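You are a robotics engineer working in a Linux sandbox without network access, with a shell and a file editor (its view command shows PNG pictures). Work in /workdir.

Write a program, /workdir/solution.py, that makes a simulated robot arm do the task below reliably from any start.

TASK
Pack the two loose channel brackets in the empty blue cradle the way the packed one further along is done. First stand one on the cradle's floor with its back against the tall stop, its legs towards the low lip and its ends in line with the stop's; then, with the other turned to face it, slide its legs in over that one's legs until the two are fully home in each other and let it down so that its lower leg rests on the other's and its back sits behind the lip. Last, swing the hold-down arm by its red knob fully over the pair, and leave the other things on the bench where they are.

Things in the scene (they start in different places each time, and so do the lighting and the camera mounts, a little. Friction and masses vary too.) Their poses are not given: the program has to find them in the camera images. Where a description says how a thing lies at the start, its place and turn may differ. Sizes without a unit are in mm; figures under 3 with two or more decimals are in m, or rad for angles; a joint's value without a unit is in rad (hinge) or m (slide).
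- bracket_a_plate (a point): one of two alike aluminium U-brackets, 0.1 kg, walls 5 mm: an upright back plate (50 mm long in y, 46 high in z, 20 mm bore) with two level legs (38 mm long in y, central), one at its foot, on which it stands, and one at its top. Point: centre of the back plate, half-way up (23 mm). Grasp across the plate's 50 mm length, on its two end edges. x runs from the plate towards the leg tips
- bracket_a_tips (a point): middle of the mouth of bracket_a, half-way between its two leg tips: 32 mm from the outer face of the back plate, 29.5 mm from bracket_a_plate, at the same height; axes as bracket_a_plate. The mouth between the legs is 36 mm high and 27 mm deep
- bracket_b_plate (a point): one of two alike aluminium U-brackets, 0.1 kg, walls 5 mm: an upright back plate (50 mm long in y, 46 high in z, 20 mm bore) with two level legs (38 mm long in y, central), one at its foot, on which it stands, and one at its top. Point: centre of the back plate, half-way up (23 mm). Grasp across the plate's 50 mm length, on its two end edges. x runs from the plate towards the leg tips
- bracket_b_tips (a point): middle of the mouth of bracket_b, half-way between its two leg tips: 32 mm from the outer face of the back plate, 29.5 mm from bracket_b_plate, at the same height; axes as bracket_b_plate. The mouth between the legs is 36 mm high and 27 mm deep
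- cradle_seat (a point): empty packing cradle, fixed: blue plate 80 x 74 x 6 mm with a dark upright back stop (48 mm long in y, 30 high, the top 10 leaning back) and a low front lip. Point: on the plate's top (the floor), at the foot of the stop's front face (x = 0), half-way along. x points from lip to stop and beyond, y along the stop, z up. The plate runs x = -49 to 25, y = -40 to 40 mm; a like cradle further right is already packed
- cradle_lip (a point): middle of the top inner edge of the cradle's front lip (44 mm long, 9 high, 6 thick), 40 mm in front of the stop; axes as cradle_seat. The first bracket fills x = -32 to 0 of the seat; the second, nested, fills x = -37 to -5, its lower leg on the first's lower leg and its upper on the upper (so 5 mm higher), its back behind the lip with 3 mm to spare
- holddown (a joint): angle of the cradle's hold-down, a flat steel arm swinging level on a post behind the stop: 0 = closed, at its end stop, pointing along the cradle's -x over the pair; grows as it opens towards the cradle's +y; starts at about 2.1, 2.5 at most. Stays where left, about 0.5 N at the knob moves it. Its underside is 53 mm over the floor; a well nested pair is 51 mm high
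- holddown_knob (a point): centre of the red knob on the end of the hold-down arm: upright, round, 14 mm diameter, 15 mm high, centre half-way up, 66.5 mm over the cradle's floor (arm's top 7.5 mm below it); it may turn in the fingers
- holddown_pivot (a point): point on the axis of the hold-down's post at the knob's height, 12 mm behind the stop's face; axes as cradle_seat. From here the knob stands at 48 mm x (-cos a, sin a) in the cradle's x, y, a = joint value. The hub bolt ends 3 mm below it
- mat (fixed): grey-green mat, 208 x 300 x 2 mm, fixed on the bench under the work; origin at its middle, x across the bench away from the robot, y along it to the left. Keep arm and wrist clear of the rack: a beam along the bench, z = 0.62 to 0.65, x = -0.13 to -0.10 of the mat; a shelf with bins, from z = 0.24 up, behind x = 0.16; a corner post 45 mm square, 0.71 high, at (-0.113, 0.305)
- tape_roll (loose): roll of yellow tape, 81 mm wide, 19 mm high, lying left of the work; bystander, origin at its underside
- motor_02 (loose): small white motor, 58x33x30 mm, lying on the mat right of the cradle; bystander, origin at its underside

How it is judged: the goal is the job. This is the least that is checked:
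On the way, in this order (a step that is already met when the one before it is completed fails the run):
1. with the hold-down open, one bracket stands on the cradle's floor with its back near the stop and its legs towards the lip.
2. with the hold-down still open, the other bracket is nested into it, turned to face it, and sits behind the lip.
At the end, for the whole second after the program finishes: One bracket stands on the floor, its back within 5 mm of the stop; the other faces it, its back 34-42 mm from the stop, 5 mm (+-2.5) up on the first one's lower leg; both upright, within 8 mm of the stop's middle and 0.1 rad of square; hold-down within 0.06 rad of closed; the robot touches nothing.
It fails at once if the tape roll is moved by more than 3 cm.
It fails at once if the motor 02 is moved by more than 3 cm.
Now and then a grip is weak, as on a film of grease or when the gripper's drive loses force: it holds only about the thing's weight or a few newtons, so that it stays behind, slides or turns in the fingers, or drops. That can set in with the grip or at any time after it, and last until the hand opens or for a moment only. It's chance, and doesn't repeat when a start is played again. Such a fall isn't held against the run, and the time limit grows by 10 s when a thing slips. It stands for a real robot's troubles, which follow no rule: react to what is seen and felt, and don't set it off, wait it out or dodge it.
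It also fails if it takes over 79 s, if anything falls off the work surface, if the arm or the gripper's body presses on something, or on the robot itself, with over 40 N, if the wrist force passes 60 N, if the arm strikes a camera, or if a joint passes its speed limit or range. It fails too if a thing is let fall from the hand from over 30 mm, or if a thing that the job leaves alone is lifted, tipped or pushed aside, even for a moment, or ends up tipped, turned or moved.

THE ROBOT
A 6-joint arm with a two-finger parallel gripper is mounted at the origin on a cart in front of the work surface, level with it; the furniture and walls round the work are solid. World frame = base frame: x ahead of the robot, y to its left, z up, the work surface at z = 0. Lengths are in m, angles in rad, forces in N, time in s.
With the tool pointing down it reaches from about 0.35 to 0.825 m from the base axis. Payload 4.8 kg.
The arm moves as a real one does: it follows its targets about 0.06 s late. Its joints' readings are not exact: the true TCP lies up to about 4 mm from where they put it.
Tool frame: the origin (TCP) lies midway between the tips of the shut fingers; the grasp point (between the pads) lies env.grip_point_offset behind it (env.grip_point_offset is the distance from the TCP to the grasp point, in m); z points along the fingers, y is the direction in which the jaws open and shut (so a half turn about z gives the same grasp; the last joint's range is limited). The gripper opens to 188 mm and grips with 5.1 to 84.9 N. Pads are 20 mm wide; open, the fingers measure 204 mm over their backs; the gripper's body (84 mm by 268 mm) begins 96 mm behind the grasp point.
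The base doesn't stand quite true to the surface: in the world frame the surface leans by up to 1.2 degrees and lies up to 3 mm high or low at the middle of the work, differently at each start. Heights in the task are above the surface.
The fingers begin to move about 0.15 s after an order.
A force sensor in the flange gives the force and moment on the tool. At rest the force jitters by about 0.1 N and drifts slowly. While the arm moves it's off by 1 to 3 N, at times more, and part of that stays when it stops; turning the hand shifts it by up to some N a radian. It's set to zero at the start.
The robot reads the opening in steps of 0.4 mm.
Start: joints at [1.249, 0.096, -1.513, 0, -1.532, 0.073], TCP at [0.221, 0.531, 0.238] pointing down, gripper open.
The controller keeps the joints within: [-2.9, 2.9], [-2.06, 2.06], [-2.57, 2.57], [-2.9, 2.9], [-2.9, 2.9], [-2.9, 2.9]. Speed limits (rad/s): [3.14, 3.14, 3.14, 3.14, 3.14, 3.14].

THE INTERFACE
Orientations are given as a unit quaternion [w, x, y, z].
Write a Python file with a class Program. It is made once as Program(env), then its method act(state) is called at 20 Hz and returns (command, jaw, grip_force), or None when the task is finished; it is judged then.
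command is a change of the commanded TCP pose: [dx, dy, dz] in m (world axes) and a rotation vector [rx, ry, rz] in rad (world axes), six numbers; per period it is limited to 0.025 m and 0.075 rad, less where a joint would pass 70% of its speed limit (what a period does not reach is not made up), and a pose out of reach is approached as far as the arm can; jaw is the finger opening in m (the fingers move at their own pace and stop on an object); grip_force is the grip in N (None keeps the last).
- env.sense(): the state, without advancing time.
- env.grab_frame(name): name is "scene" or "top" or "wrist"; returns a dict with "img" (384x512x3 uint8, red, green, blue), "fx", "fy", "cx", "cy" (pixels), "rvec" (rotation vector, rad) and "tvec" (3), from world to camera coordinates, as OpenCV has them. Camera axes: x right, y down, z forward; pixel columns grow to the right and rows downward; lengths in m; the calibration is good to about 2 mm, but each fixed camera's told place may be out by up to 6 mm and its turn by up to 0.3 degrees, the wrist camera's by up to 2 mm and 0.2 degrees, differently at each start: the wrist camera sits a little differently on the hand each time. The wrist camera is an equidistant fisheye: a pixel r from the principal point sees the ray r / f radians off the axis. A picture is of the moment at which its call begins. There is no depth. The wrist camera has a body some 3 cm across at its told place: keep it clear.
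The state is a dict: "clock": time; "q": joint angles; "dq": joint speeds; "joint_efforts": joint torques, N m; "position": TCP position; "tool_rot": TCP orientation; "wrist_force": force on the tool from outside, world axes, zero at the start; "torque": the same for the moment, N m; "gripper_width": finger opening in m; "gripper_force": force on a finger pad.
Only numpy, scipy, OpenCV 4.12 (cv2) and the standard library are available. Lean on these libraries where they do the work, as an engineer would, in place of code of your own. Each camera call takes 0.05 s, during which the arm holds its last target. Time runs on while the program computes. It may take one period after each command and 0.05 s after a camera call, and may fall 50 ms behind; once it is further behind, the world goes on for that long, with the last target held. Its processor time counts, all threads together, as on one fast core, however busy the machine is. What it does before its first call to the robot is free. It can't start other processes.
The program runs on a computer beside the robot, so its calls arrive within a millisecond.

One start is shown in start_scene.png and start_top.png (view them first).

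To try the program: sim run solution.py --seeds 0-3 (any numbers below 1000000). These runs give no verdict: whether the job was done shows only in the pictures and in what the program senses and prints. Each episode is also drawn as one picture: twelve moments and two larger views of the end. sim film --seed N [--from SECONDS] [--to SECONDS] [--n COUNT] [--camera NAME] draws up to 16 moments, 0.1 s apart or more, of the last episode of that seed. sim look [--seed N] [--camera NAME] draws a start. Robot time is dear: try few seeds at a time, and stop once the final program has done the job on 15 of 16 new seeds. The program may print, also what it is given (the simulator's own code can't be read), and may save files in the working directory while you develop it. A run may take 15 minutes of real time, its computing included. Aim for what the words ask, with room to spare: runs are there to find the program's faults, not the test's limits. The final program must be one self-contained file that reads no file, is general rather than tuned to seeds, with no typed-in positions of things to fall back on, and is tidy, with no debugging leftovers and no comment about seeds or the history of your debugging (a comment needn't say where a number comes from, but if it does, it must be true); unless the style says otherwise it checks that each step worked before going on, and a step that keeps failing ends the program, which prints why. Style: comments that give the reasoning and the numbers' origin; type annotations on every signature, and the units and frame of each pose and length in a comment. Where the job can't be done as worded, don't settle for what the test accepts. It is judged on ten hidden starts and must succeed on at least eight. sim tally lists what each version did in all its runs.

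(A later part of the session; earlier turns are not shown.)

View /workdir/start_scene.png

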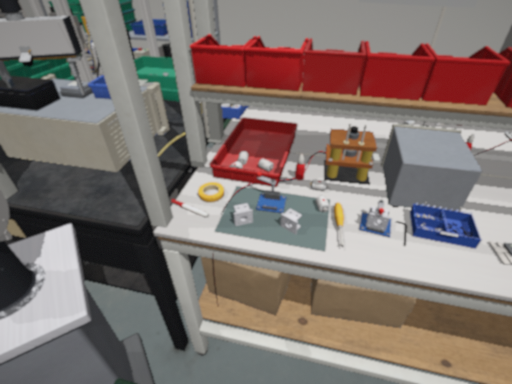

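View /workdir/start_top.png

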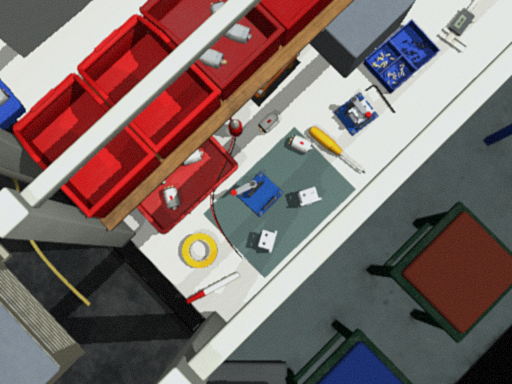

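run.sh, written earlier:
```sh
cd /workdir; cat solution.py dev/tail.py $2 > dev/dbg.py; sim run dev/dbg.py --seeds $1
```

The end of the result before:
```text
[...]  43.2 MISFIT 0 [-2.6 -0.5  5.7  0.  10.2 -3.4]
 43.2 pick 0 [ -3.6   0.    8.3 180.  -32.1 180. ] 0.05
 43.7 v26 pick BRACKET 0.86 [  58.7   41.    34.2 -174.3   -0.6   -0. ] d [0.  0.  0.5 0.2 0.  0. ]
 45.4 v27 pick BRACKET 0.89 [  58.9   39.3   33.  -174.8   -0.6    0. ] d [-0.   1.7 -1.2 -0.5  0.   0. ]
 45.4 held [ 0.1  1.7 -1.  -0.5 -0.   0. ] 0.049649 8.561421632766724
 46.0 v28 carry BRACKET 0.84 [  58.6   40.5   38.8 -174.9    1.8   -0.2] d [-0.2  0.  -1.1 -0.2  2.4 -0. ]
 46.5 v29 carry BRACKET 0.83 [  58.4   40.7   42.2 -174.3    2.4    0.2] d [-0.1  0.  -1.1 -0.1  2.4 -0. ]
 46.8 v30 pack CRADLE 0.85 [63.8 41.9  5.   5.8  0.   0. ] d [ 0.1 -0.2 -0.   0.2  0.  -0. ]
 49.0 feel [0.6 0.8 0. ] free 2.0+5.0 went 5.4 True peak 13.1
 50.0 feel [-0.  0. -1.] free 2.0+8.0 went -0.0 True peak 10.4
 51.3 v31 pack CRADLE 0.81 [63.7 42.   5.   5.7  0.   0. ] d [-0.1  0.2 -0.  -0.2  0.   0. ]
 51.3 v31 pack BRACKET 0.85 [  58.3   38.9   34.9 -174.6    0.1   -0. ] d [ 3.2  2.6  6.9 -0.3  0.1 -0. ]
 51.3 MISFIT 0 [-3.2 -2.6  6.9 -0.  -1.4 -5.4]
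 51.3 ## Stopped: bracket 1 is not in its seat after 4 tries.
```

```bash
cd /workdir; cat > dev/g.py <<'E'
import sys;sys.path[:0]=['/workdir','/workdir/dev']
from jid import *
L=pickle.load(open('data/r_ea7df68b.pkl','rb'));mat,cr,br=L['bench']
for gam in (1,1.5,2.2):
    print('gamma',gam)
    for vs,n,r,g,_ in L['fits']:
        if vs[-1] not in (3,4,5,8,9,13,15):continue
        V=[View(*L['views'][i][:3]) for i in vs]
        for v in V: v.channels=cv2.GaussianBlur(cv2.transform((v.rgb/255)**gam*255,CHANNELS),(3,3),.6)
        q,T=fit(V,getattr(solution,n),r[1],(.003,.003,.02,0,0,.05),[(BRACKET,br[0])] if n=='CRADLE' and vs[-1]>3 else [])
        print(vs,n,round(q,2),(inv(mat)@T)[:3,3]*1e3)
v=View(*L['views'][8][:3]);print(v.rgb[240,235:300,1])
E
python3 dev/g.py; python3 dev/show.py ea7df68b 4 8 9 11 12 13 28 29
```

View /workdir/pics/m.png

```text
gamma 1
[2, 3] MAT 0.82 [ 0.0 -0.0 -0.0]
[2, 3] CRADLE 0.7 [ 64.4  41.2   5.3]
[2, 3] BRACKET 0.8 [-44.2 -60.2  23.4]
[2, 3] BRACKET 0.74 [-49.0 110.3  23.3]
[4] BRACKET 0.86 [-48.4 110.2  27.2]
[5] BRACKET 0.87 [-46.4 109.5  26.4]
[8] BRACKET 0.87 [-36.0  94.0  28.0]
[9] BRACKET 0.87 [-34.0  93.2  25.9]
[13] CRADLE 0.84 [ 63.9  42.1   5.0]
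[13] BRACKET 0.86 [ 59.4  40.0  33.7]
[15] BRACKET 0.87 [ 59.7  38.1  32.6]
gamma 1.5
[2, 3] MAT 0.82 [-0.0 -0.0  0.2]
[2, 3] CRADLE 0.69 [ 64.5  41.3   5.3]
[2, 3] BRACKET 0.82 [-44.2 -60.2  23.2]
[2, 3] BRACKET 0.75 [-49.0 110.5  23.0]
[4] BRACKET 0.9 [-48.3 110.3  26.3]
[5] BRACKET 0.88 [-46.3 109.6  25.1]
[8] BRACKET 0.88 [-35.7  94.3  25.7]
[9] BRACKET 0.88 [-33.9  93.4  24.7]
[13] CRADLE 0.85 [ 63.9  42.1   4.9]
[13] BRACKET 0.84 [ 59.7  39.9  32.0]
[15] BRACKET 0.91 [ 59.9  38.1  31.1]
gamma 2.2
[2, 3] MAT 0.83 [-0.1 -0.0  0.5]
[2, 3] CRADLE 0.64 [ 64.7  41.4   5.4]
[2, 3] BRACKET 0.83 [-44.1 -60.2  22.9]
[2, 3] BRACKET 0.75 [-49.0 110.5  22.8]
[4] BRACKET 0.88 [-48.2 110.4  25.0]
[5] BRACKET 0.92 [-46.3 109.7  24.5]
[8] BRACKET 0.91 [-35.5  94.4  24.6]
[9] BRACKET 0.89 [-33.8  93.6  23.6]
[13] CRADLE 0.85 [ 63.9  42.1   4.7]
[13] BRACKET 0.84 [ 60.0  39.9  30.3]
[15] BRACKET 0.89 [ 60.2  38.0  29.5]
[ 133.0  133.0  133.0  134.0  132.0  132.0  132.0  131.0  132.0  129.0  120.0  117.0  118.0  117.0  121.0  153.0  199.0  219.0  223.0  223.0  223.0  223.0  223.0  223.0  223.0  223.0  223.0  223.0  223.0  223.0  223.0
  223.0  223.0  223.0  223.0  223.0  223.0  223.0  223.0  222.0  223.0  223.0  222.0  223.0  223.0  223.0  223.0  223.0  222.0  222.0  222.0  223.0  222.0  222.0  222.0  223.0  222.0  217.0  194.0  152.0  129.0  127.0
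  129.0  130.0  130.0]
```

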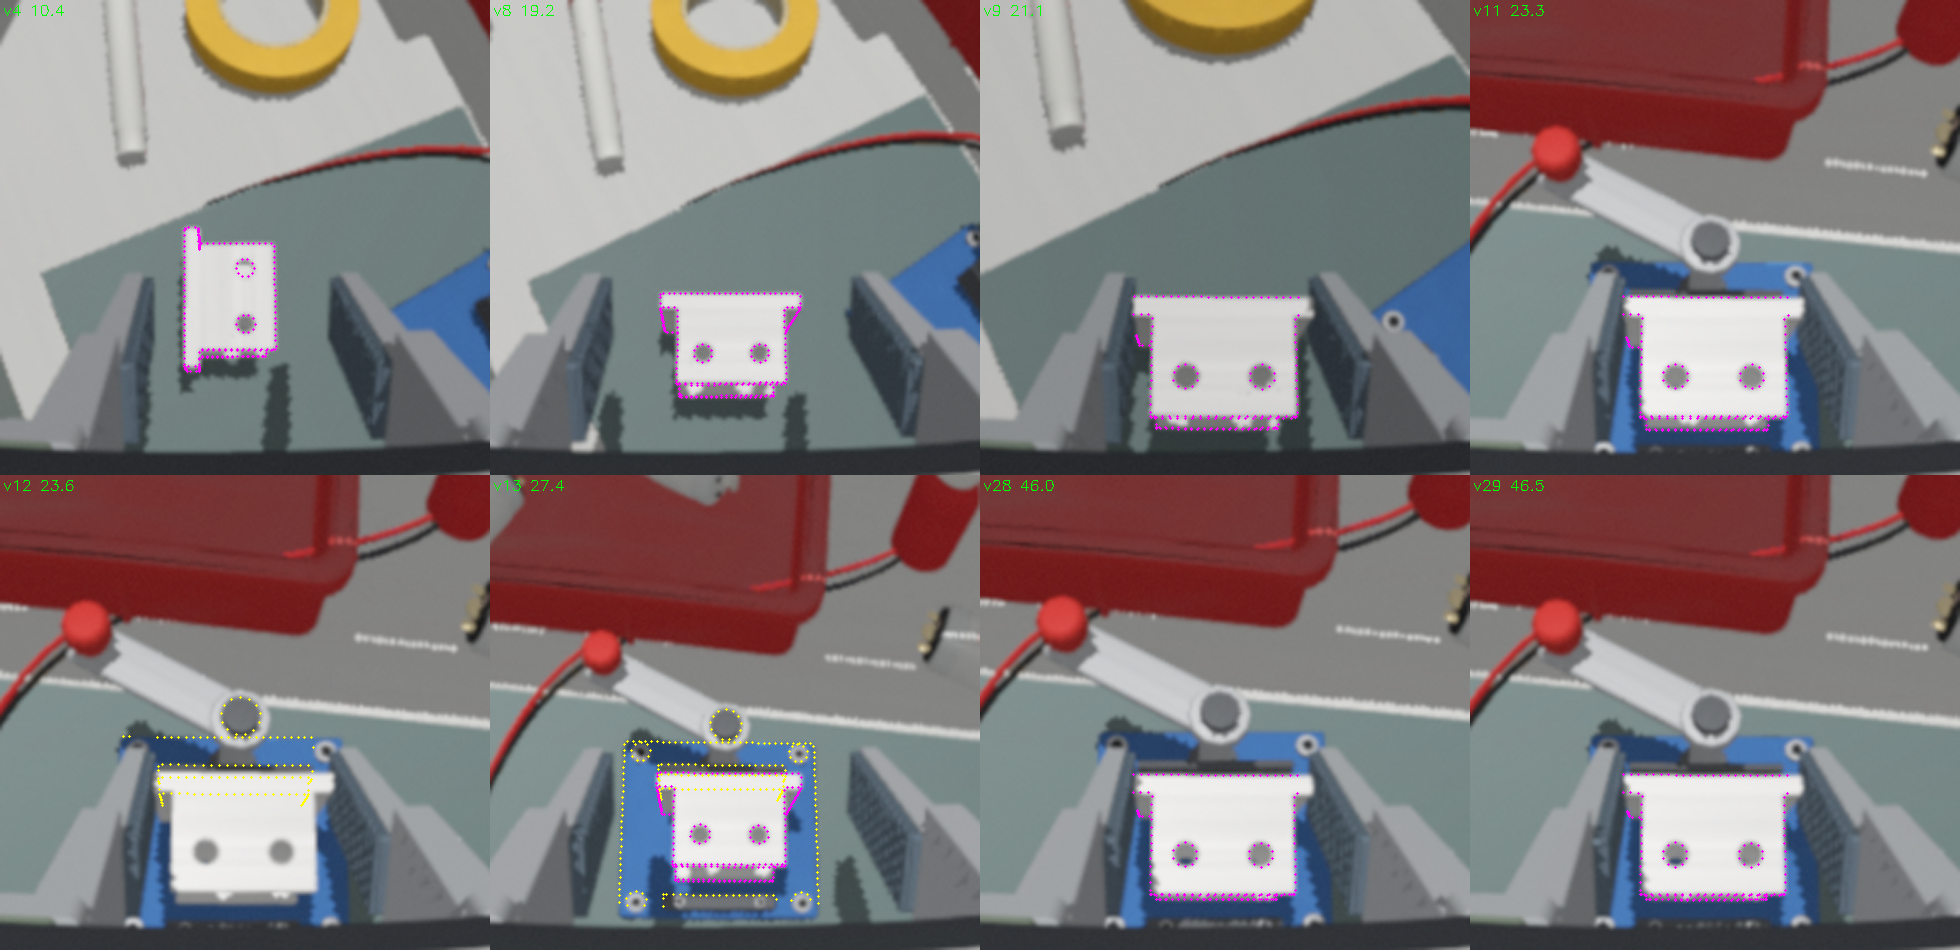

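```bash
cd /workdir; PYTHONPATH=dev python3 - <<'E'
from ed import Ed
with Ed() as e:
    e.r("        self.channels = cv2.GaussianBlur(cv2.transform(self.rgb, CHANNELS), (3, 3), 0.6)\n",
"""        # Edges are located in linear light: in the picture's own values, blur makes bright
        # things look some tenths of a pixel too large.
        self.channels, self.light = (cv2.GaussianBlur(cv2.transform(image, CHANNELS), (3, 3), 0.6)
                                     for image in (self.rgb, (self.rgb / 255) ** GAMMA))
""")
    e.r("MIN_EDGE = 2.5","GAMMA = 2.2  # the usual encoding of a camera's picture\nMIN_EDGE = 2.5")
    e.between("    left, right = (sample(view.channels","    slope = norm","""    left, right = (sample(view.light, line + side * along[:, None]) for side in (-0.75, 0.75))
    brightness = np.maximum(left[..., :1].mean(axis=1, keepdims=True), 0.02)
    grey_level = GAMMA * brightness ** (1 - 1 / GAMMA) / 255  # how much light one is worth here
    left, right = left / grey_level, right / grey_level
    profile = (left + right) / 2
""")
    e.between("# For turning a bracket on the mat","# Where the brackets belong","""# For turning a bracket on the mat, in order of preference:
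TURNING_GRIPS = (
    # on the plate's ends;
    [g for yaw in (0, np.pi) for g in grips((0, 0, 13), yaw, np.linspace(-0.78, 0.78, 15), 0.05)],
    # between its back and the tip of its upper leg, if the post is in the way of those;
    [g for yaw in (np.pi / 2, -np.pi / 2) for g in grips((13.5, 0, 18), yaw, (0.45, 0.3, 0.6), 0.032)],
    # across a leg, at 45 degrees, to stand up one that has fallen on its back.
    grips((26, 0, 20.5), np.pi, [np.pi / 4], 0.038) + grips((26, 0, 20.5), 0, [-np.pi / 4], 0.038))
OTHER_WAY_UP = pose(roll=np.pi)  # which leaves a bracket looking the same

""")
    e.r("the second with its tips 5 mm short of the first one's.","the second with its tips 3 mm short of the cradle's plate, so that it can still\n# be set down flat on the mat if it is seen to have slipped.")
    e.r("(-0.032, 0, 0.009)","(-0.047, 0, 0.009)")
    e.r("(0.003, 0.005, 0.003, 0.08, 0.08, 0.07)","(0.003, 0.006, 0.0035, 0.09, 0.09, 0.07)")
    e.r('''"""The limits are inside the task's, by more than the fit's scatter."""''','''"""Within the 3 mm to spare behind the lip, in line, square, and not up on the lip (4 mm)."""''')
    e.r('''        """A grip, and a pose on the mat from which the bracket can then be packed."""
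        start = self.brackets[index]
''','''        """A grip, and a pose on the mat from which the bracket can then be packed.

        For a fallen bracket any upright pose will do: it can be turned in a second go.
        """
        start = self.brackets[index]
        fallen = start[:3, 2] @ self.up < 0.7
''')
    e.r("for turn in (0, 0.5, 1)]","for turn in ((0, 0.5, 1, -2.1, -2.6) if fallen else (0, 0.5, 1))]")
    e.r("                if (self.packing_grip(index, spot)\n","                if ((fallen or self.packing_grip(index, spot))\n")
    e.between("    def choose_order","\n\n# ----",'''    def choose_order(self) -> None:
        """Keep for second a bracket that can be packed as it stands, if there is one."""
        self.brackets.sort(key=lambda place: -(inv(self.mat) @ place)[1, 3])  # left one first
        if not self.packing_grip(1, self.brackets[1]):
            self.brackets.reverse()
''')
    e.r("up to 30 mm/s","up to 50 mm/s"); e.r("0.008, 0.03)","0.008, 0.05)")
    e.between("STANDING = (","TRIES = ","""STANDING = (0.003, 0.003, 0, 0, 0, 0.05)          # one picture tells height poorly: keep it
LEVEL = (0.003, 0.003, 0.001, 0, 0, 0.05)
NEARLY_LEVEL = (0.002, 0.002, 0.001, 0, 0.02, 0.02)
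ANYHOW = (0.004, 0.004, 0.003, 0.1, 0.15, 0.08)
""")
    e.r("guesses[:4], STANDING","guesses[:4], LEVEL"); e.r("guesses[:5], STANDING","guesses[:5], LEVEL")
    e.r('''

class Program:''','''

@dataclass(frozen=True)
class Hold:
    """A bracket in the hand; both poses are in the tool's frame."""
    actual: Pose    # using the height at which it stood when it was gripped
    apparent: Pose  # from the picture alone, as later checks for slip will see it


class Program:''')
    e.between("            index = int(self.bench.seated(0))","    def pass_post",'''            # A second bracket that lies on the cradle must come off before the first is redone.
            in_the_way = not bench.seated(0) and clearance(
                BRACKET.points, bench.brackets[1][None], bench.others(1))[0] < 0.003
            index = int(bench.seated(0) or in_the_way)
            tries[index] += 1
            if tries[index] > TRIES:
                raise Failure(f"bracket {index + 1} is not in its seat after {TRIES} tries")
            try:
                yield from self.turn_on_mat(index) if in_the_way else self.pack(index)
            except Mishap as mishap:
                print(f"Bracket {index + 1}: {mishap}; looking for it afresh.")
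                yield from self.recover(index)
        yield from self.close_holddown()
        print("Done: the pair is nested and the hold-down closed.")

''')
    e.r("        self.bench.choose_order()\n","        bench = self.bench\n        bench.choose_order()\n")
    e.r("while not (self.bench.seated(0) and self.bench.seated(1))","while not (bench.seated(0) and bench.seated(1))")
    e.between("    def pack(self","    def let_go",'''    def inspect(self, view: View, count: int) -> None:
        """Update the poses of the cradle and of the `count` brackets put in it."""
        self.refit_cradle(view)
        for index in reversed(range(count)):
            self.refit_bracket(view, index, self.bench.cradle @ SEATS[index], NEARLY_LEVEL)

    def pack(self, index: int) -> Steps:
        """Take a bracket from wherever it is to its seat, and see where it ends up."""
        arm, bench = self.arm, self.bench
        while (grip := bench.packing_grip(index, bench.brackets[index])) is None:
            yield from self.turn_on_mat(index)  # twice at most: stood up, then turned
        hold = yield from self.pick(index, grip)
        view = yield from self.carry(index, hold, bench.cradle @ ENTRIES[index])
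        # With bracket and cradle in one picture, the errors of arm and camera drop out.
        held = inv(view.tool) @ bench.brackets[index]
        self.refit_cradle(view)
        # The first goes down before it is pushed home, so that its back meets the upright
        # part of the stop; the second slides in over the lip and the first one's legs.
        slide, _, drop = np.abs(SEATS[index][:3, 3] - ENTRIES[index][:3, 3])
        early_drop = 0.009 if index == 0 else 0
        yield from arm.move(bench.raised(bench.cradle @ ENTRIES[index], -early_drop) @ inv(held),
                            speed=0.04)
        yield from arm.feel(bench.cradle[:3, 0], slide - 0.003, 0.005)
        yield from arm.feel(-bench.up, drop - early_drop - 0.003, 0.007)
        bench.brackets[index] = bench.cradle @ SEATS[index]
        yield from self.let_go()
        self.inspect((yield from arm.look()), index + 1)

    def turn_on_mat(self, index: int) -> Steps:
        """Pick a bracket up and put it down on the mat in a better pose."""
        bench = self.bench
        place = bench.brackets[index]
        for options, alias in itertools.product(TURNING_GRIPS, (place, place @ OTHER_WAY_UP)):
            bench.brackets[index] = alias
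            if plan := bench.plan_turn(index, options):
                break
        else:
            raise Failure(f"bracket {index + 1} lies so that no grip on it is within reach")
        grip, spot = plan
        hold = yield from self.pick(index, grip)
        yield from self.carry(index, hold, bench.raised(spot, 0.008))
        yield from self.arm.feel(-bench.up, 0.005, 0.007)
        bench.brackets[index] = spot  # the next pick checks this
        yield from self.let_go()

    def pick(self, index: int, grip: Grip) -> Steps:
        """Look at a bracket from close by and grip it; returns the Hold."""
        arm, bench = self.arm, self.bench
        arm.jaw = grip.width + JAW_ROOM
        yield from self.travel(bench.hover(bench.brackets[index] @ grip.tool))
        place = self.refit_bracket((yield from arm.look()), index, bench.brackets[index], STANDING)
        yield from arm.move(place @ grip.tool @ pose((0, -self.jaw_middle, 0)), speed=0.1)
        for _ in range(TRIES):
            yield from arm.set_jaws(0)
            if abs(arm.width - grip.width) > 0.002:
                raise Mishap(f"the jaws shut to {arm.width * 1000:.0f} mm")
            view = yield from arm.look()
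            if arm.state["gripper_force"] > GRIP_FORCE / 2:
                break
            print(f"Bracket {index + 1}: the grip feels weak; gripping again.")
            yield from arm.set_jaws(grip.width + JAW_ROOM)
        else:
            raise Failure("the gripper doesn't reach its force")
        arm.held_width = arm.width
        apparent, actual = (inv(view.tool) @ self.refit_bracket(view, index, place, doubt)
                            for doubt in (NEARLY_LEVEL, STANDING))
        self.jaw_middle = (actual @ grip.tool)[1, 3]
        return Hold(actual, apparent)

    def carry(self, index: int, hold: Hold, end: Pose) -> Steps:
        """Lift a bracket, take it to `end` and check it after both; returns the last View."""
        route = self.bench.carry_route(index, hold.actual, self.bench.brackets[index], end)
        if route is None:
            raise Mishap("there is no clear way for it")
        for leg in (route[:1], route[1:]):
            yield from self.arm.move(*leg, speed=0.15)
            view = yield from self.arm.look()
            expected = view.tool @ hold.apparent
            seen = self.refit_bracket(view, index, expected, NEARLY_LEVEL)
            slip = difference(seen, expected)
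            # Less than this is allowed for; more would use up the 5 mm of room over the lip.
            if norm(slip[:3]) > 0.0035 or norm(slip[3:]) > 0.08:
                raise Mishap("it moved in the fingers")
            self.bench.brackets[index] = seen @ inv(hold.apparent) @ hold.actual
        return view

''')
    e.r("leaning((0.005, self.jaw_middle, 0.003), 0, lean)","leaning((0.005, 0, 0.003), 0, lean) @ pose((0, -self.jaw_middle, 0))")
    e.between("        others = bench.others(index)\n        attitudes","    def close_holddown",'''        # The other bracket may have been knocked if it is near; it has to be known first,
        # so that its edges are not taken for the lost one's.
        other = 1 - index
        knocked = False
        if norm(difference(bench.brackets[other], area)[:2]) < 0.07:
            quality, place = fit(views, BRACKET, bench.brackets[other], NEARLY_LEVEL, bench.others(other))
            knocked = quality < MIN_SUPPORT
            bench.brackets[other] = place
        for lost in (index, other) if knocked else (index,):
            others = bench.others(lost)
            guesses = search(views, BRACKET, area, (0.06, 0.06), RESTING, 0.00177, others)
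            quality, place = best_fit(views, BRACKET, guesses[:10], ANYHOW, others)
            if quality < MIN_SUPPORT:
                raise Failure(f"bracket {lost + 1} is lost from sight")
            bench.brackets[lost] = place

''')
    e.r("TRIES = 4  # of each step\n","""# How a dropped bracket may lie, as height of its origin over the mat and pitch: upright on mat,
# floor or lip; propped on an edge of the cradle; on its back; on its leg tips.
RESTING = [attitude for height, pitch in (
    (0.023, 0), (0.029, 0), (0.036, 0), (0.023, -0.3), (0.03, -0.3), (0.03, 0.3), (0.037, 0.3),
    (0.0025, -np.pi / 2), (0.0295, np.pi / 2)) for attitude in turns(48, height, pitch)]
TRIES = 4  # of each step
""")
    e.r("            if angle < 0.035:  # the task allows 0.06\n                return\n","""            if angle < 0.035:  # the task allows 0.06
                self.inspect(view, 2)
                if not (self.bench.seated(0) and self.bench.seated(1)):
                    raise Failure("the pair has shifted under the hold-down")
                return
""")
E
rm data/r_*; bash dev/run.sh 0-2; for f in data/r_*.txt; do echo $f; cat $f; done
```

```text
seed 0: ran (13.63 s, 0.73 s of it while the program computed)
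  peaks (forces smoothed over 0.04 s; joint_speed as a share of its limit): {'wrist_N': 2.23, 'joint_speed': 0.42}
  printed:
    Traceback (most recent call last):
      File "/workdir/dev/dbg.py", line 1112, in act
        try: c=_P0.act(self,st)
               ~~~~~~~^^^^^^^^^
      File "/workdir/dev/dbg.py", line 793, in act
        return next(self.steps, None)
      File "/workdir/dev/dbg.py", line 814, in job
        yield from self.turn_on_mat(index) if in_the_way else self.pack(index)
      File "/workdir/dev/dbg.py", line 1098, in pack
        yield from _P0.pack(self,i)
      File "/workdir/dev/dbg.py", line 898, in pack
        yield from self.turn_on_mat(index)  # twice at most: stood up, then turned
        ^^^^^^^^^^^^^^^^^^^^^^^^^^^^^^^^^^
      File "/workdir/dev/dbg.py", line 927, in turn_on_mat
        hold = yield from self.pick(index, grip)
               ^^^^^^^^^^^^^^^^^^^^^^^^^^^^^^^^^
      File "/workdir/dev/dbg.py", line 1103, in pick
        _log('held',_s(g.tool@h),self.arm.width,self.arm.state['gripper_force'])
                       ~~~~~~^~
    ValueError: matmul: Input operand 1 does not have enough dimensions (has 0, gufunc core with signature (n?,k),(k,m?)->(n?,m?) requires 1)
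    
    log ea7df68b
    [-100.8   79.1   -5.7   -0.     0.  2646.9] [ -83.7  -90.3   -9.9   -0.    -0.  -696.4]
seed 1: ran (15.69 s, 0.89 s of it while the program computed)
  peaks (forces smoothed over 0.04 s; joint_speed as a share of its limit): {'wrist_N': 3.81, 'joint_speed': 0.41}
  printed:
     13.0 Bracket 1: the grip feels weak; gripping again.
    Traceback (most recent call last):
      File "/workdir/dev/dbg.py", line 1112, in act
        try: c=_P0.act(self,st)
               ~~~~~~~^^^^^^^^^
      File "/workdir/dev/dbg.py", line 793, in act
        return next(self.steps, None)
      File "/workdir/dev/dbg.py", line 814, in job
        yield from self.turn_on_mat(index) if in_the_way else self.pack(index)
      File "/workdir/dev/dbg.py", line 1098, in pack
        yield from _P0.pack(self,i)
      File "/workdir/dev/dbg.py", line 898, in pack
        yield from self.turn_on_mat(index)  # twice at most: stood up, then turned
        ^^^^^^^^^^^^^^^^^^^^^^^^^^^^^^^^^^
      File "/workdir/dev/dbg.py", line 927, in turn_on_mat
        hold = yield from self.pick(index, grip)
               ^^^^^^^^^^^^^^^^^^^^^^^^^^^^^^^^^
      File "/workdir/dev/dbg.py", line 1103, in pick
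        _log('held',_s(g.tool@h),self.arm.width,self.arm.state['gripper_force'])
                       ~~~~~~^~
    ValueError: matmul: Input operand 1 does not have enough dimensions (has 0, gufunc core with signature (n?,k),(k,m?)->(n?,m?) requires 1)
    
    log c674f29b
    [ -107.6    54.3    -4.9    -0.      0.  -3060.1] [-74.8 -55.2  -9.6  -0.    0.  -18.2]
seed 2: ran (10.34 s, 0.79 s of it while the program computed)
  peaks (forces smoothed over 0.04 s; joint_speed as a share of its limit): {'wrist_N': 2.31, 'joint_speed': 0.42}
  printed:
      8.4 Stopped: bracket 1 lies so that no grip on it is within reach.
    log d5ef10fe
    [-124.4   45.1   -6.4 -555.3 3092.1   -0. ] [ -62.7  -90.8  -10.7   -0.     0.  -216.5]
seed 0 drawn, picture: /workdir/pics/film_19_0.png
seed 1 drawn, picture: /workdir/pics/film_19_1.png
seed 2 drawn, picture: /workdir/pics/film_19_2.png
3 run
data/r_c674f29b.txt
  8.4 v3 job MAT 0.84 [ 654.3 -133.1    2.3   45.     0.5    0.9] d [-5.  -6.5  2.3 -0.2  0.5  0.9]
  8.4 v3 job CRADLE 0.73 [682.3 -78.3   6.9  42.5   0.6   0.9] d 
  8.4 v3 job BRACKET 0.79 [-53.1 -31.4  23.3  -3.6   0.    0. ] d 
  8.4 v3 job BRACKET 0.74 [-48.8  78.7  23.    2.2   0.    0. ] d 
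  8.4 pick 0 [ 13.5   6.5   8.5  90.  -34.4 180. ] 0.032
 11.2 v4 pick BRACKET 0.66 [-49.4  78.   23.    2.3   0.    0. ] d [-0.6 -0.6  0.   0.1  0.  -0. ]
 13.0 ## Bracket 1: the grip feels weak; gripping again.
 14.3 v6 <genexpr> BRACKET 0.73 [-49.2  77.5  24.9   2.4   0.5   0. ] d [ 0.1 -0.5  2.   0.1  0.5  0. ]
 14.3 v6 <genexpr> BRACKET 0.71 [-49.2  78.   23.    2.2   0.    0. ] d [ 0.2 -0.   0.  -0.1  0.   0. ]
data/r_d5ef10fe.txt
  8.4 v3 job MAT 0.82 [ 646.5 -133.9    0.1   43.8   -1.1    0.7] d [-1.5 -7.   0.1 -0.8 -1.1  0.7]
  8.4 v3 job CRADLE 0.66 [668.5 -67.2   6.6  32.3  -0.9   0.9] d 
  8.4 v3 job BRACKET 0.70 [-51.3 -36.6  22.3 -24.    0.    0. ] d 
  8.4 v3 job BRACKET 0.67 [-53.1 102.5  21.5   8.8   0.    0. ] d 
  8.4 ## Stopped: bracket 1 lies so that no grip on it is within reach.
data/r_ea7df68b.txt
  8.2 v3 job MAT 0.82 [ 651.3 -128.6    4.7   43.9   -0.6    1.1] d [-6.  -3.9  4.7 -0.1 -0.6  1.1]
  8.2 v3 job CRADLE 0.69 [669.1 -53.7  10.6  49.6  -0.7   1. ] d 
  8.2 v3 job BRACKET 0.84 [-43.8 -59.9  22.5 -34.2   0.    0. ] d 
  8.2 v3 job BRACKET 0.77 [-48.9 110.8  21.8 -22.3   0.    0. ] d 
  8.2 pick 0 [ 13.5   5.    7.6  90.  -25.8 180. ] 0.032
 10.4 v4 pick BRACKET 0.88 [-48.  111.   21.8 -22.5   0.    0. ] d [ 0.8  0.5  0.  -0.1  0.   0. ]
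 12.3 v5 <genexpr> BRACKET 0.89 [-46.  110.   22.9 -22.5  -0.    0. ] d [ 2.2 -0.1  1.1 -0.  -0.   0. ]
 12.3 v5 <genexpr> BRACKET 0.88 [-45.9 110.1  21.8 -22.6   0.    0. ] d [ 2.3 -0.   0.  -0.1  0.  -0. ]
```

```bash
cd /workdir; sed -i 's/_s(g.tool@h)/_s(g.tool@h.actual)/' dev/tail.py; cat > dev/mc.py <<'E'
import sys,time,collections;sys.path[:0]=['/workdir','/workdir/dev']
from jid import *
rng=np.random.default_rng(0);U=rng.uniform
def layout():
    mat=pose((U(.635,.68),U(-.145,-.118),0),U(.75,.8),U(-.02,.02),U(-.02,.02))
    b=Bench(mat,mat@pose((U(.05,.068),U(.012,.047),.006),U(-.24,.24)))
    b.brackets=[mat@pose((U(-.063,-.04),U(-.064,-.018),.023),U(-.62,.62)),mat@pose((U(-.063,-.04),U(.074,.12),.023),U(-.62,.62))]
    return b
def s(b,T):T=inv(b.mat)@T;return np.r_[T[:2,3]*1e3,np.degrees(heading(T))]
if __name__=='__main__':
  C=collections.Counter()
  for n in range(60):
    b=layout();row=[];info=[s(b,x) for x in b.brackets]
    for o in range(2):
        for k in (0,1):
            t=time.process_time();p=b.plan_turn(0,TURNING_GRIPS[k]);row.append(int(bool(p)));info.append('%.2f'%(time.process_time()-t))
        keep=b.brackets[0];b.brackets[0]=b.cradle@SEATS[0];row.append(int(bool(b.packing_grip(1,b.brackets[1]))));b.brackets[0]=keep
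        b.brackets.reverse()
    C[tuple(row)]+=1
    if n<30:print(row,*info)
  print('right-first: plate,side,second direct | left-first',C)
E
OPENBLAS_NUM_THREADS=1 python3 dev/mc.py
```

```text
[0, 0, 0, 0, 1, 1] [-50.5 -21.0  22.4] [-62.9 113.4 -33.1] 0.08 0.00 0.00 0.02
[0, 1, 1, 0, 0, 1] [-47.6 -34.2   8.2] [-54.2 119.9  34.2] 0.08 0.03 0.05 0.00
[1, 0, 1, 0, 1, 1] [-51.8 -23.1  30.8] [-54.8 100.3 -12.7] 0.07 0.00 0.04 0.02
[1, 0, 1, 0, 1, 1] [-44.9 -53.0  26.7] [-61.7  89.5 -24.8] 0.02 0.00 0.04 0.02
[1, 1, 0, 0, 1, 1] [-56.1 -33.1 -21.3] [-41.3  90.8 -28.0] 0.06 0.02 0.00 0.02
[1, 0, 1, 0, 0, 1] [-41.2 -42.8  18.3] [-51.6  98.3  20.3] 0.02 0.00 0.10 0.00
[1, 0, 1, 0, 0, 1] [-62.7 -24.3  34.2] [-41.0  80.8  33.6] 0.02 0.00 0.05 0.00
[1, 1, 0, 0, 1, 1] [-52.8 -21.2 -32.6] [-46.2 102.3 -33.5] 0.07 0.02 0.00 0.02
[0, 0, 1, 0, 1, 1] [-55.1 -44.2  33.1] [-50.1  85.9 -18.4] 0.07 0.00 0.04 0.03
[1, 0, 0, 0, 1, 1] [-56.4 -45.0  22.6] [-48.6 118.1  -9.3] 0.06 0.00 0.00 0.02
[0, 1, 1, 0, 0, 1] [-53.4 -25.8 -34.8] [-54.6  77.6  10.8] 0.06 0.02 0.09 0.00
[0, 0, 1, 0, 0, 1] [-51.8 -19.1  19.6] [-55.9  86.4  25.8] 0.12 0.00 0.05 0.00
[1, 0, 0, 0, 1, 1] [-47.6 -19.9  30.2] [-45.8 113.6 -18.0] 0.07 0.00 0.00 0.02
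[0, 1, 1, 0, 0, 1] [-58.5 -39.8   1.7] [-61.0 119.2   5.1] 0.08 0.02 0.04 0.00
[0, 0, 1, 0, 0, 1] [-49.7 -36.3  32.9] [-61.3  97.0  17.3] 0.07 0.00 0.05 0.00
[1, 0, 1, 0, 1, 1] [-42.0 -28.8  29.5] [-60.1  77.4 -30.5] 0.05 0.00 0.03 0.02
[0, 1, 1, 0, 0, 1] [-51.3 -27.7 -28.9] [-49.7  83.1  21.9] 0.12 0.02 0.10 0.00
[1, 1, 1, 0, 1, 1] [-47.9 -22.0 -30.9] [-43.8  91.6 -12.4] 0.05 0.02 0.04 0.02
[0, 0, 1, 0, 1, 1] [-44.6 -49.2  21.1] [-57.8  90.7  -5.9] 0.12 0.00 0.09 0.02
[0, 0, 1, 0, 0, 1] [-44.1 -18.8  24.4] [-53.2 119.1  33.7] 0.08 0.00 0.05 0.00
[0, 1, 1, 0, 1, 1] [-49.9 -59.7  -7.7] [-61.3  95.9  -5.1] 0.12 0.02 0.09 0.02
[1, 1, 1, 0, 0, 1] [-62.1 -31.3   4.9] [-44.0  98.5  22.3] 0.02 0.01 0.05 0.00
[1, 1, 1, 0, 1, 1] [-46.3 -51.1 -22.0] [-43.2 100.0  -1.1] 0.05 0.03 0.04 0.03
[0, 1, 1, 0, 0, 1] [-41.3 -54.8   0.9] [-62.4  81.5  27.2] 0.07 0.02 0.20 0.00
[1, 1, 1, 0, 0, 1] [-48.9 -60.6 -18.0] [-49.8  92.1  35.0] 0.02 0.02 0.05 0.00
[0, 0, 1, 0, 1, 1] [-55.1 -53.0  22.9] [-49.5  95.9 -17.3] 0.07 0.00 0.09 0.02
[0, 0, 1, 0, 1, 1] [-57.7 -29.6  10.2] [-46.3  77.8 -10.5] 0.06 0.00 0.09 0.02
[0, 0, 1, 0, 0, 1] [-54.0 -42.5  23.0] [-47.3 112.5  18.3] 0.08 0.00 0.04 0.00
[0, 1, 1, 0, 0, 1] [-58.4 -20.9 -28.8] [-62.9  88.9  34.9] 0.11 0.02 0.10 0.00
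[1, 0, 1, 0, 1, 1] [-40.4 -25.5  19.8] [-42.6 103.0 -10.2] 0.07 0.00 0.05 0.02
right-first: plate,side,second direct | left-first Counter({(0, 1, 1, 0, 0, 1): 10, (0, 0, 1, 0, 1, 1): 7, (1, 1, 1, 0, 1, 1): 7, (0, 0, 1, 0, 0, 1): 6, (0, 1, 0, 0, 1, 1): 6, (1, 0, 1, 0, 1, 1): 5, (1, 0, 1, 0, 0, 1): 5, (1, 1, 1, 0, 0, 1): 5, (0, 0, 0, 0, 1, 1): 3, (1, 1, 0, 0, 1, 1): 3, (1, 0, 0, 0, 1, 1): 2, (0, 1, 1, 0, 1, 1): 1})
```

```bash
cd /workdir; PYTHONPATH=dev python3 - <<'E'
from ed import Ed
with Ed() as e:
    e.r("for turn in ((0, 0.5, 1, -2.1, -2.6) if fallen else (0, 0.5, 1))]","for turn in (0, 0.5, -0.5, 1, -1) + (-2.1, -2.6) * int(fallen)]")
E
OPENBLAS_NUM_THREADS=1 python3 dev/mc.py | tail -16
```

```text
[1, 0, 1, 0, 1, 1] [-42.0 -28.8  29.5] [-60.1  77.4 -30.5] 0.06 0.00 0.05 0.03
[1, 1, 1, 1, 0, 1] [-51.3 -27.7 -28.9] [-49.7  83.1  21.9] 0.07 0.03 0.13 0.00
[1, 1, 1, 1, 1, 1] [-47.9 -22.0 -30.9] [-43.8  91.6 -12.4] 0.04 0.02 0.08 0.02
[1, 0, 1, 0, 1, 1] [-44.6 -49.2  21.1] [-57.8  90.7  -5.9] 0.06 0.00 0.12 0.02
[1, 0, 1, 0, 0, 1] [-44.1 -18.8  24.4] [-53.2 119.1  33.7] 0.13 0.00 0.07 0.00
[1, 1, 1, 0, 1, 1] [-49.9 -59.7  -7.7] [-61.3  95.9  -5.1] 0.09 0.02 0.12 0.02
[1, 1, 1, 1, 0, 1] [-62.1 -31.3   4.9] [-44.0  98.5  22.3] 0.02 0.01 0.09 0.00
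[1, 1, 1, 0, 1, 1] [-46.3 -51.1 -22.0] [-43.2 100.0  -1.1] 0.04 0.03 0.07 0.03
[1, 1, 1, 1, 0, 1] [-41.3 -54.8   0.9] [-62.4  81.5  27.2] 0.08 0.03 0.24 0.00
[1, 1, 1, 1, 0, 1] [-48.9 -60.6 -18.0] [-49.8  92.1  35.0] 0.02 0.02 0.08 0.00
[1, 0, 1, 0, 1, 1] [-55.1 -53.0  22.9] [-49.5  95.9 -17.3] 0.06 0.00 0.11 0.02
[1, 0, 1, 0, 1, 1] [-57.7 -29.6  10.2] [-46.3  77.8 -10.5] 0.10 0.00 0.11 0.02
[1, 0, 1, 0, 0, 1] [-54.0 -42.5  23.0] [-47.3 112.5  18.3] 0.08 0.00 0.07 0.00
[1, 1, 1, 1, 0, 1] [-58.4 -20.9 -28.8] [-62.9  88.9  34.9] 0.09 0.03 0.13 0.00
[1, 0, 1, 1, 1, 1] [-40.4 -25.5  19.8] [-42.6 103.0 -10.2] 0.06 0.00 0.08 0.02
right-first: plate,side,second direct | left-first Counter({(1, 0, 1, 0, 1, 1): 9, (1, 1, 0, 0, 1, 1): 9, (1, 1, 1, 0, 0, 1): 8, (1, 1, 1, 1, 0, 1): 6, (1, 0, 1, 0, 0, 1): 6, (1, 1, 1, 0, 1, 1): 6, (1, 0, 0, 0, 1, 1): 5, (1, 0, 1, 1, 0, 1): 5, (1, 0, 1, 1, 1, 1): 2, (1, 1, 1, 1, 1, 1): 2, (0, 0, 1, 0, 1, 1): 1, (0, 1, 1, 0, 0, 1): 1})
```

```bash
cd /workdir; PYTHONPATH=dev python3 - <<'E'
from ed import Ed
with Ed() as e:
    e.between("    def choose_order","\n\n# ----",'''    def choose_order(self) -> None:
        """Order the brackets so that only the first needs turning, by its plate if possible."""
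        left_last = sorted(self.brackets, key=lambda place: (inv(self.mat) @ place)[1, 3])
        for options, (first, second) in itertools.product(TURNING_GRIPS, (left_last, left_last[::-1])):
            self.brackets = [self.cradle @ SEATS[0], second]
            if self.packing_grip(1, second):
                self.brackets = [first, second]
                if self.packing_grip(0, first) or self.plan_turn(0, options):
                    return
        self.brackets = left_last  # then both are turned
''')
    e.r("THING_MARGIN = 0.004","RESERVE = 0.005        # extra when choosing a grip, so that the plan survives a closer look\nTHING_MARGIN = 0.004")
    e.r("def reachable(tools: Array, mat: Pose) ->","def reachable(tools: Array, mat: Pose, reserve: float = RESERVE) ->")
    e.between("    return ((np.minimum(gap(links)","\n\ndef blend","""    clear = np.minimum(gap(links) - LINK_RADIUS, gap(hand)) > RACK_MARGIN + reserve
    # Joint 6 ends at 2.9 (a reserve of 1 mm counts as 0.01 rad), the elbow at a span of 0.30.
    in_range = (q6_size < 2.83 - 10 * reserve) & (span > 0.32) & (span < 0.88)
    return clear & in_range & (pointing[:, 2] < -np.cos(MAX_LEAN - 10 * reserve))
""")
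    e.r("MAX_LEAN = 0.85 ","MAX_LEAN = 0.95 ")
    e.r("def route(self, start: Pose, end: Pose) ->","def route(self, start: Pose, end: Pose, reserve: float = 0) ->")
    e.r("[1:], self.mat).all()","[1:], self.mat, reserve).all()")
    e.r("def carry_route(self, index: int, held: Pose, start: Pose, end: Pose) -> list[Pose] | None:","def carry_route(self, index: int, held: Pose, start: Pose, end: Pose,\n                    reserve: float = 0) -> list[Pose] | None:")
    e.r("arrived @ inv(held))\n","arrived @ inv(held), reserve)\n")
    e.r("inv(grip.tool), start, spot))","inv(grip.tool), start, spot, RESERVE))")
E
cat > dev/dry.py <<'E'
from mc import *
import solution as S
mode=sys.argv[1];N=int(sys.argv[2])
class V:pass
def step(self,goal):
    c=difference(goal,self.goal);self.mx=np.maximum(self.mx,[norm(c[:3])/.025,norm(c[3:])/.075]);self.goal=goal;self.n+=1;self.T.append(goal);yield 1
def look(self):
    yield from self.wait(.3);v=V();v.tool=self.goal;return v
def jaws(self,o,f=30):
    yield from self.wait(.45);self.state['gripper_width']=o or (P.w if f==30 else .014)
def feel(self,d,a,b):
    yield from self.wait(1+a/.05);self.goal=displaced(self.goal,d*(a+.003))
Arm.step=step;Arm.look=look;Arm.set_jaws=jaws;Arm.feel=feel
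class Q(Program):
    def refit_cradle(s,v):pass
    def refit_bracket(s,v,i,g,d):
        if d is STANDING:g=g@pose((*rng.normal(0,.001,2),0),rng.normal(0,.008))
        s.bench.brackets[i]=g;return g
    def pick(s,i,g):
        s.w=g.width;s.L.append((i,g.width));return (yield from Program.pick(s,i,g))
    def carry(s,i,h,e):
        r=s.bench.carry_route(i,h.actual,s.bench.brackets[i],e)
        if r:s.L.append('h%d/%d'%(s.bench.height(r[1]@h.actual)*1e3-23,len(r)))
        return (yield from Program.carry(s,i,h,e))
res=[]
for n in range(N):
    P=Q(None);P.L=[];b=P.bench=layout();T=b.mat@leaning((-.085,.03,.12),0,.4)
    a=P.arm=Arm(None,dict(position=T[:3,3],tool_rot=Rotation.from_matrix(T[:3,:3]).as_quat(scalar_first=True),wrist_force=np.zeros(3),gripper_width=.1,gripper_force=30));a.n=0;a.mx=np.zeros(2);a.T=[]
    t=time.process_time();info=[s(b,x) for x in b.brackets]
    try:
        if mode=='all':
            b.choose_order();list(P.pack(0));list(P.pack(1));list(P.swing_knob(U(1.95,2.3)))
        else:
            i=int(mode[0])
            if i:b.brackets[0]=b.cradle@SEATS[0]
            b.brackets[i]=b.cradle@{'1back':pose((-.105,0,-.0035),U(-.3,.3),-np.pi/2),'1tips':pose((-.08,0,.0235),U(-.3,.3),np.pi/2),'1lip':pose((-.058,0,.025),U(-.1,.1),-.4),'1on':pose((-.042,0,.032),U(-.1,.1),.05),'1front':pose((-.08,0,.017),U(-.1,.1)),
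              '0lip':pose((-.016,0,.025),np.pi+U(-.2,.2),-.35),'0back':pose((-.015,0,.003),np.pi+U(-.2,.2),-1.3),'0edge':pose((-.058,0,.028),np.pi+U(-.3,.3),.45),'0matback':pose((-.1,-.06,-.0035),U(-3,3),-np.pi/2),'0mattips':pose((-.1,-.06,.0235),U(-3,3),np.pi/2),'0any':pose((-.1,U(-.1,0),.017),U(-3.1,3.1))}[mode]
            list(P.pack(i))
        err=''
    except (Failure,Mishap) as e: err=repr(e)
    res.append((a.n*.05,err))
    if err or n<int(sys.argv[3]):print('%.1f cpu %.1f'%(a.n*.05,time.process_time()-t),a.mx*100,P.L,err,*(info if err else ()))
print(mode,'fails',sum(bool(e) for _,e in res),'of',N,'time',np.percentile([t for t,_ in res],[0,50,90,100]))
E
export OPENBLAS_NUM_THREADS=1; python3 dev/dry.py all 150 15; for m in 1back 1tips 1lip 1on 1front 0lip 0edge 0matback 0mattips 0any; do python3 dev/dry.py $m 10 2 | cut -c1-170| tail -4; done
```

```text
27.5 cpu 0.3 [ 29.7  89.1] [(1, 0.05), 'h15/4', (1, 0.05), 'h8/3', (1, 0.05), 'h19/3'] 
28.7 cpu 0.2 [ 29.9  89.1] [(1, 0.05), 'h14/4', (1, 0.05), 'h8/3', (1, 0.05), 'h20/3'] 
1back fails 0 of 10 time [ 27.1  27.5  28.8  30.3]
22.4 cpu 0.1 [ 29.2  88.5] [(1, 0.05), 'h14/4', (1, 0.05), 'h19/3'] 
22.3 cpu 0.1 [ 29.2  89.8] [(1, 0.05), 'h14/4', (1, 0.05), 'h20/3'] 
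1tips fails 0 of 10 time [ 21.4  22.4  25.2  27.1]
9.2 cpu 0.0 [ 29.2  54.0] [(1, 0.05), 'h19/3'] 
15.9 cpu 0.1 [ 29.2  45.4] [(1, 0.05), 'h8/3', (1, 0.05), 'h20/3'] 
1lip fails 0 of 10 time [  9.2   9.3  15.9  15.9]
8.8 cpu 0.0 [ 36.4  19.0] [(1, 0.05), 'h19/3'] 
8.8 cpu 0.0 [ 38.8  14.0] [(1, 0.05), 'h20/3'] 
1on fails 0 of 10 time [ 8.8  8.8  8.8  8.9]
8.8 cpu 0.0 [ 29.2  23.3] [(1, 0.05), 'h19/3'] 
8.8 cpu 0.0 [ 29.2  21.4] [(1, 0.05), 'h20/3'] 
1front fails 0 of 10 time [ 8.7  8.8  8.9  8.9]
8.3 cpu 0.0 [ 37.0  56.5] [(0, 0.05), 'h20/3'] 
0.0 cpu 0.0 [ 0.0  0.0] [] Failure('bracket 1 lies so that no grip on it is within reach') [-40.3 -55.6  32.9] [-44.6  96.1  22.3]
0.0 cpu 0.0 [ 0.0  0.0] [] Failure('bracket 1 lies so that no grip on it is within reach') [-46.6 -37.8  23.2] [-50.8 111.4  35.3]
0lip fails 2 of 10 time [  0.0   8.3  15.5  15.6]
21.7 cpu 0.1 [ 29.8  89.1] [(0, 0.05), 'h8/3', (0, 0.05), 'h19/3'] 
21.5 cpu 0.1 [ 29.8  89.9] [(0, 0.05), 'h8/3', (0, 0.05), 'h20/3'] 
0edge fails 0 of 10 time [  8.7  21.6  23.2  23.4]
0.0 cpu 0.0 [ 0.0  0.0] [] Failure('bracket 1 lies so that no grip on it is within reach') [-42.5 -26.2  -1.4] [-57.7 110.9  30.1]
0.0 cpu 0.0 [ 0.0  0.0] [] Failure('bracket 1 lies so that no grip on it is within reach') [-51.6 -56.5  12.3] [-55.7 106.7  -2.8]
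0.0 cpu 0.0 [ 0.0  0.0] [] Failure('bracket 1 lies so that no grip on it is within reach') [-43.1 -31.7 -14.6] [-45.3 100.3 -28.9]
0matback fails 5 of 10 time [  0.0   8.0  23.9  26.2]
35.8 cpu 0.2 [ 29.8  90.1] [(0, 0.05), 'h15/4', (0, 0.05), 'h8/3', (0, 0.05), 'h20/3'] 
0.0 cpu 0.0 [ 0.0  0.0] [] Failure('bracket 1 lies so that no grip on it is within reach') [-61.0 -32.0 -12.2] [-59.0 105.0  -9.7]
0.0 cpu 0.0 [ 0.0  0.0] [] Failure('bracket 1 lies so that no grip on it is within reach') [-42.0 -26.2 -22.8] [-45.8  78.0  -5.3]
0mattips fails 2 of 10 time [  0.0  35.6  37.2  37.2]
19.8 cpu 0.1 [ 33.2  89.2] [(0, 0.05), 'h8/3', (0, 0.05), 'h20/3'] 
0.0 cpu 0.1 [ 0.0  0.0] [] Failure('bracket 1 lies so that no grip on it is within reach') [-47.5 -49.4  15.0] [-52.4  97.3  20.6]
0.0 cpu 0.0 [ 0.0  0.0] [] Failure('bracket 1 lies so that no grip on it is within reach') [-52.0 -44.3  -5.4] [-49.5  79.6  30.8]
0any fails 2 of 10 time [  0.0  13.4  19.3  19.8]
Traceback (most recent call last):
  File "/workdir/dev/dry.py", line 32, in <module>
    b.choose_order();list(P.pack(0));list(P.pack(1));list(P.swing_knob(U(1.95,2.3)))
                                                     ~~~~^^^^^^^^^^^^^^^^^^^^^^^^^^^
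  File "/workdir/solution.py", line 1061, in swing_knob
    angle = find_holddown(view, bench.cradle)
  File "/workdir/solution.py", line 403, in find_holddown
    red, green, blue = view.colour(apply(frame, knob_top))
                       ^^^^^^^^^^^
AttributeError: 'V' object has no attribute 'colour'
```

```bash
cd /workdir; PYTHONPATH=dev python3 - <<'E'
from ed import Ed
with Ed() as e:
    e.r("""            cradle, other = (clearance(points, way, [body]).min() for body in self.others(index))
            if min(cradle, other) > THING_MARGIN:
""","""            if clearance(points, way, [(MAT, self.mat), *self.others(index)]).min() > THING_MARGIN:
""")
E
sed -i 's/^res=\[\]/S.find_holddown=lambda v,c:2.1\nres=[]/' dev/dry.py
export OPENBLAS_NUM_THREADS=1; python3 dev/dry.py all 150 15; for m in 1back 0lip; do python3 dev/dry.py $m 10 2 | cut -c1-170| tail -4; done; wc -l solution.py
```

```text
33.5 cpu 0.2 [ 37.4  88.3] [(0, 0.032), 'h7/3', (0, 0.05), 'h19/3', (1, 0.05), 'h19/3'] 
34.0 cpu 0.2 [ 39.4  90.0] [(0, 0.032), 'h8/3', (0, 0.05), 'h20/3', (1, 0.05), 'h20/3'] 
36.6 cpu 0.3 [ 42.0  89.0] [(0, 0.05), 'h8/3', (0, 0.05), 'h19/3', (1, 0.05), 'h19/3'] 
38.0 cpu 0.2 [ 33.7  89.1] [(0, 0.05), 'h8/4', (0, 0.05), 'h20/3', (1, 0.05), 'h20/3'] 
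33.7 cpu 0.2 [ 34.0  88.2] [(0, 0.032), 'h8/3', (0, 0.05), 'h20/3', (1, 0.05), 'h20/3'] 
36.3 cpu 0.4 [ 36.9  89.9] [(0, 0.05), 'h8/3', (0, 0.05), 'h20/3', (1, 0.05), 'h20/3'] 
33.3 cpu 0.1 [ 45.8  89.2] [(0, 0.032), 'h8/3', (0, 0.05), 'h20/3', (1, 0.05), 'h20/3'] 
35.5 cpu 0.2 [ 46.5  89.9] [(0, 0.05), 'h7/3', (0, 0.05), 'h20/3', (1, 0.05), 'h20/3'] 
35.6 cpu 0.2 [ 32.1  88.8] [(0, 0.05), 'h8/3', (0, 0.05), 'h19/3', (1, 0.05), 'h19/3'] 
35.0 cpu 0.3 [ 37.5  88.8] [(0, 0.05), 'h7/3', (0, 0.05), 'h19/3', (1, 0.05), 'h19/3'] 
38.9 cpu 0.3 [ 37.7  89.7] [(0, 0.05), 'h8/4', (0, 0.05), 'h19/3', (1, 0.05), 'h20/3'] 
37.8 cpu 0.2 [ 43.0  89.2] [(0, 0.05), 'h8/3', (0, 0.05), 'h20/3', (1, 0.05), 'h20/3'] 
37.1 cpu 0.2 [ 47.2  88.9] [(0, 0.05), 'h8/3', (0, 0.05), 'h20/3', (1, 0.05), 'h20/3'] 
35.9 cpu 0.3 [ 41.7  89.9] [(0, 0.05), 'h8/3', (0, 0.05), 'h20/3', (1, 0.05), 'h20/3'] 
38.7 cpu 0.3 [ 40.6  89.4] [(0, 0.05), 'h7/4', (0, 0.05), 'h19/3', (1, 0.05), 'h20/3'] 
0.0 cpu 0.3 [ 0.0  0.0] [] Failure('bracket 1 lies so that no grip on it is within reach') [-43.8 -32.4  34.2] [-45.6 101.3   2.8]
0.0 cpu 0.4 [ 0.0  0.0] [] Failure('bracket 1 lies so that no grip on it is within reach') [-52.4 -28.1  14.6] [-54.5  96.8  21.2]
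0.0 cpu 0.3 [ 0.0  0.0] [] Failure('bracket 1 lies so that no grip on it is within reach') [-40.6 -25.8  29.8] [-51.0  77.5  11.6]
0.0 cpu 0.3 [ 0.0  0.0] [] Failure('bracket 1 lies so that no grip on it is within reach') [-47.7 -27.6  18.6] [-61.5  85.4  30.5]
0.0 cpu 0.4 [ 0.0  0.0] [] Failure('bracket 1 lies so that no grip on it is within reach') [-60.8 -38.6  35.1] [-43.9 118.4  30.6]
all fails 5 of 150 time [  0.0  36.0  37.8  39.5]
34.5 cpu 0.3 [ 29.2  89.8] [(1, 0.038), 'h0/4', (1, 0.05), 'h8/3', (1, 0.05), 'h19/3'] 
35.7 cpu 0.3 [ 29.5  89.9] [(1, 0.038), 'h-1/4', (1, 0.05), 'h8/3', (1, 0.05), 'h20/3'] 
1back fails 0 of 10 time [ 33.5  34.7  35.7  35.7]
8.3 cpu 0.0 [ 37.0  56.5] [(0, 0.05), 'h20/3'] 
0.0 cpu 0.0 [ 0.0  0.0] [] Failure('bracket 1 lies so that no grip on it is within reach') [-40.3 -55.6  32.9] [-44.6  96.1  22.3]
0.0 cpu 0.0 [ 0.0  0.0] [] Failure('bracket 1 lies so that no grip on it is within reach') [-46.6 -37.8  23.2] [-50.8 111.4  35.3]
0lip fails 2 of 10 time [  0.0   8.3  15.5  15.6]
1067 solution.py
```

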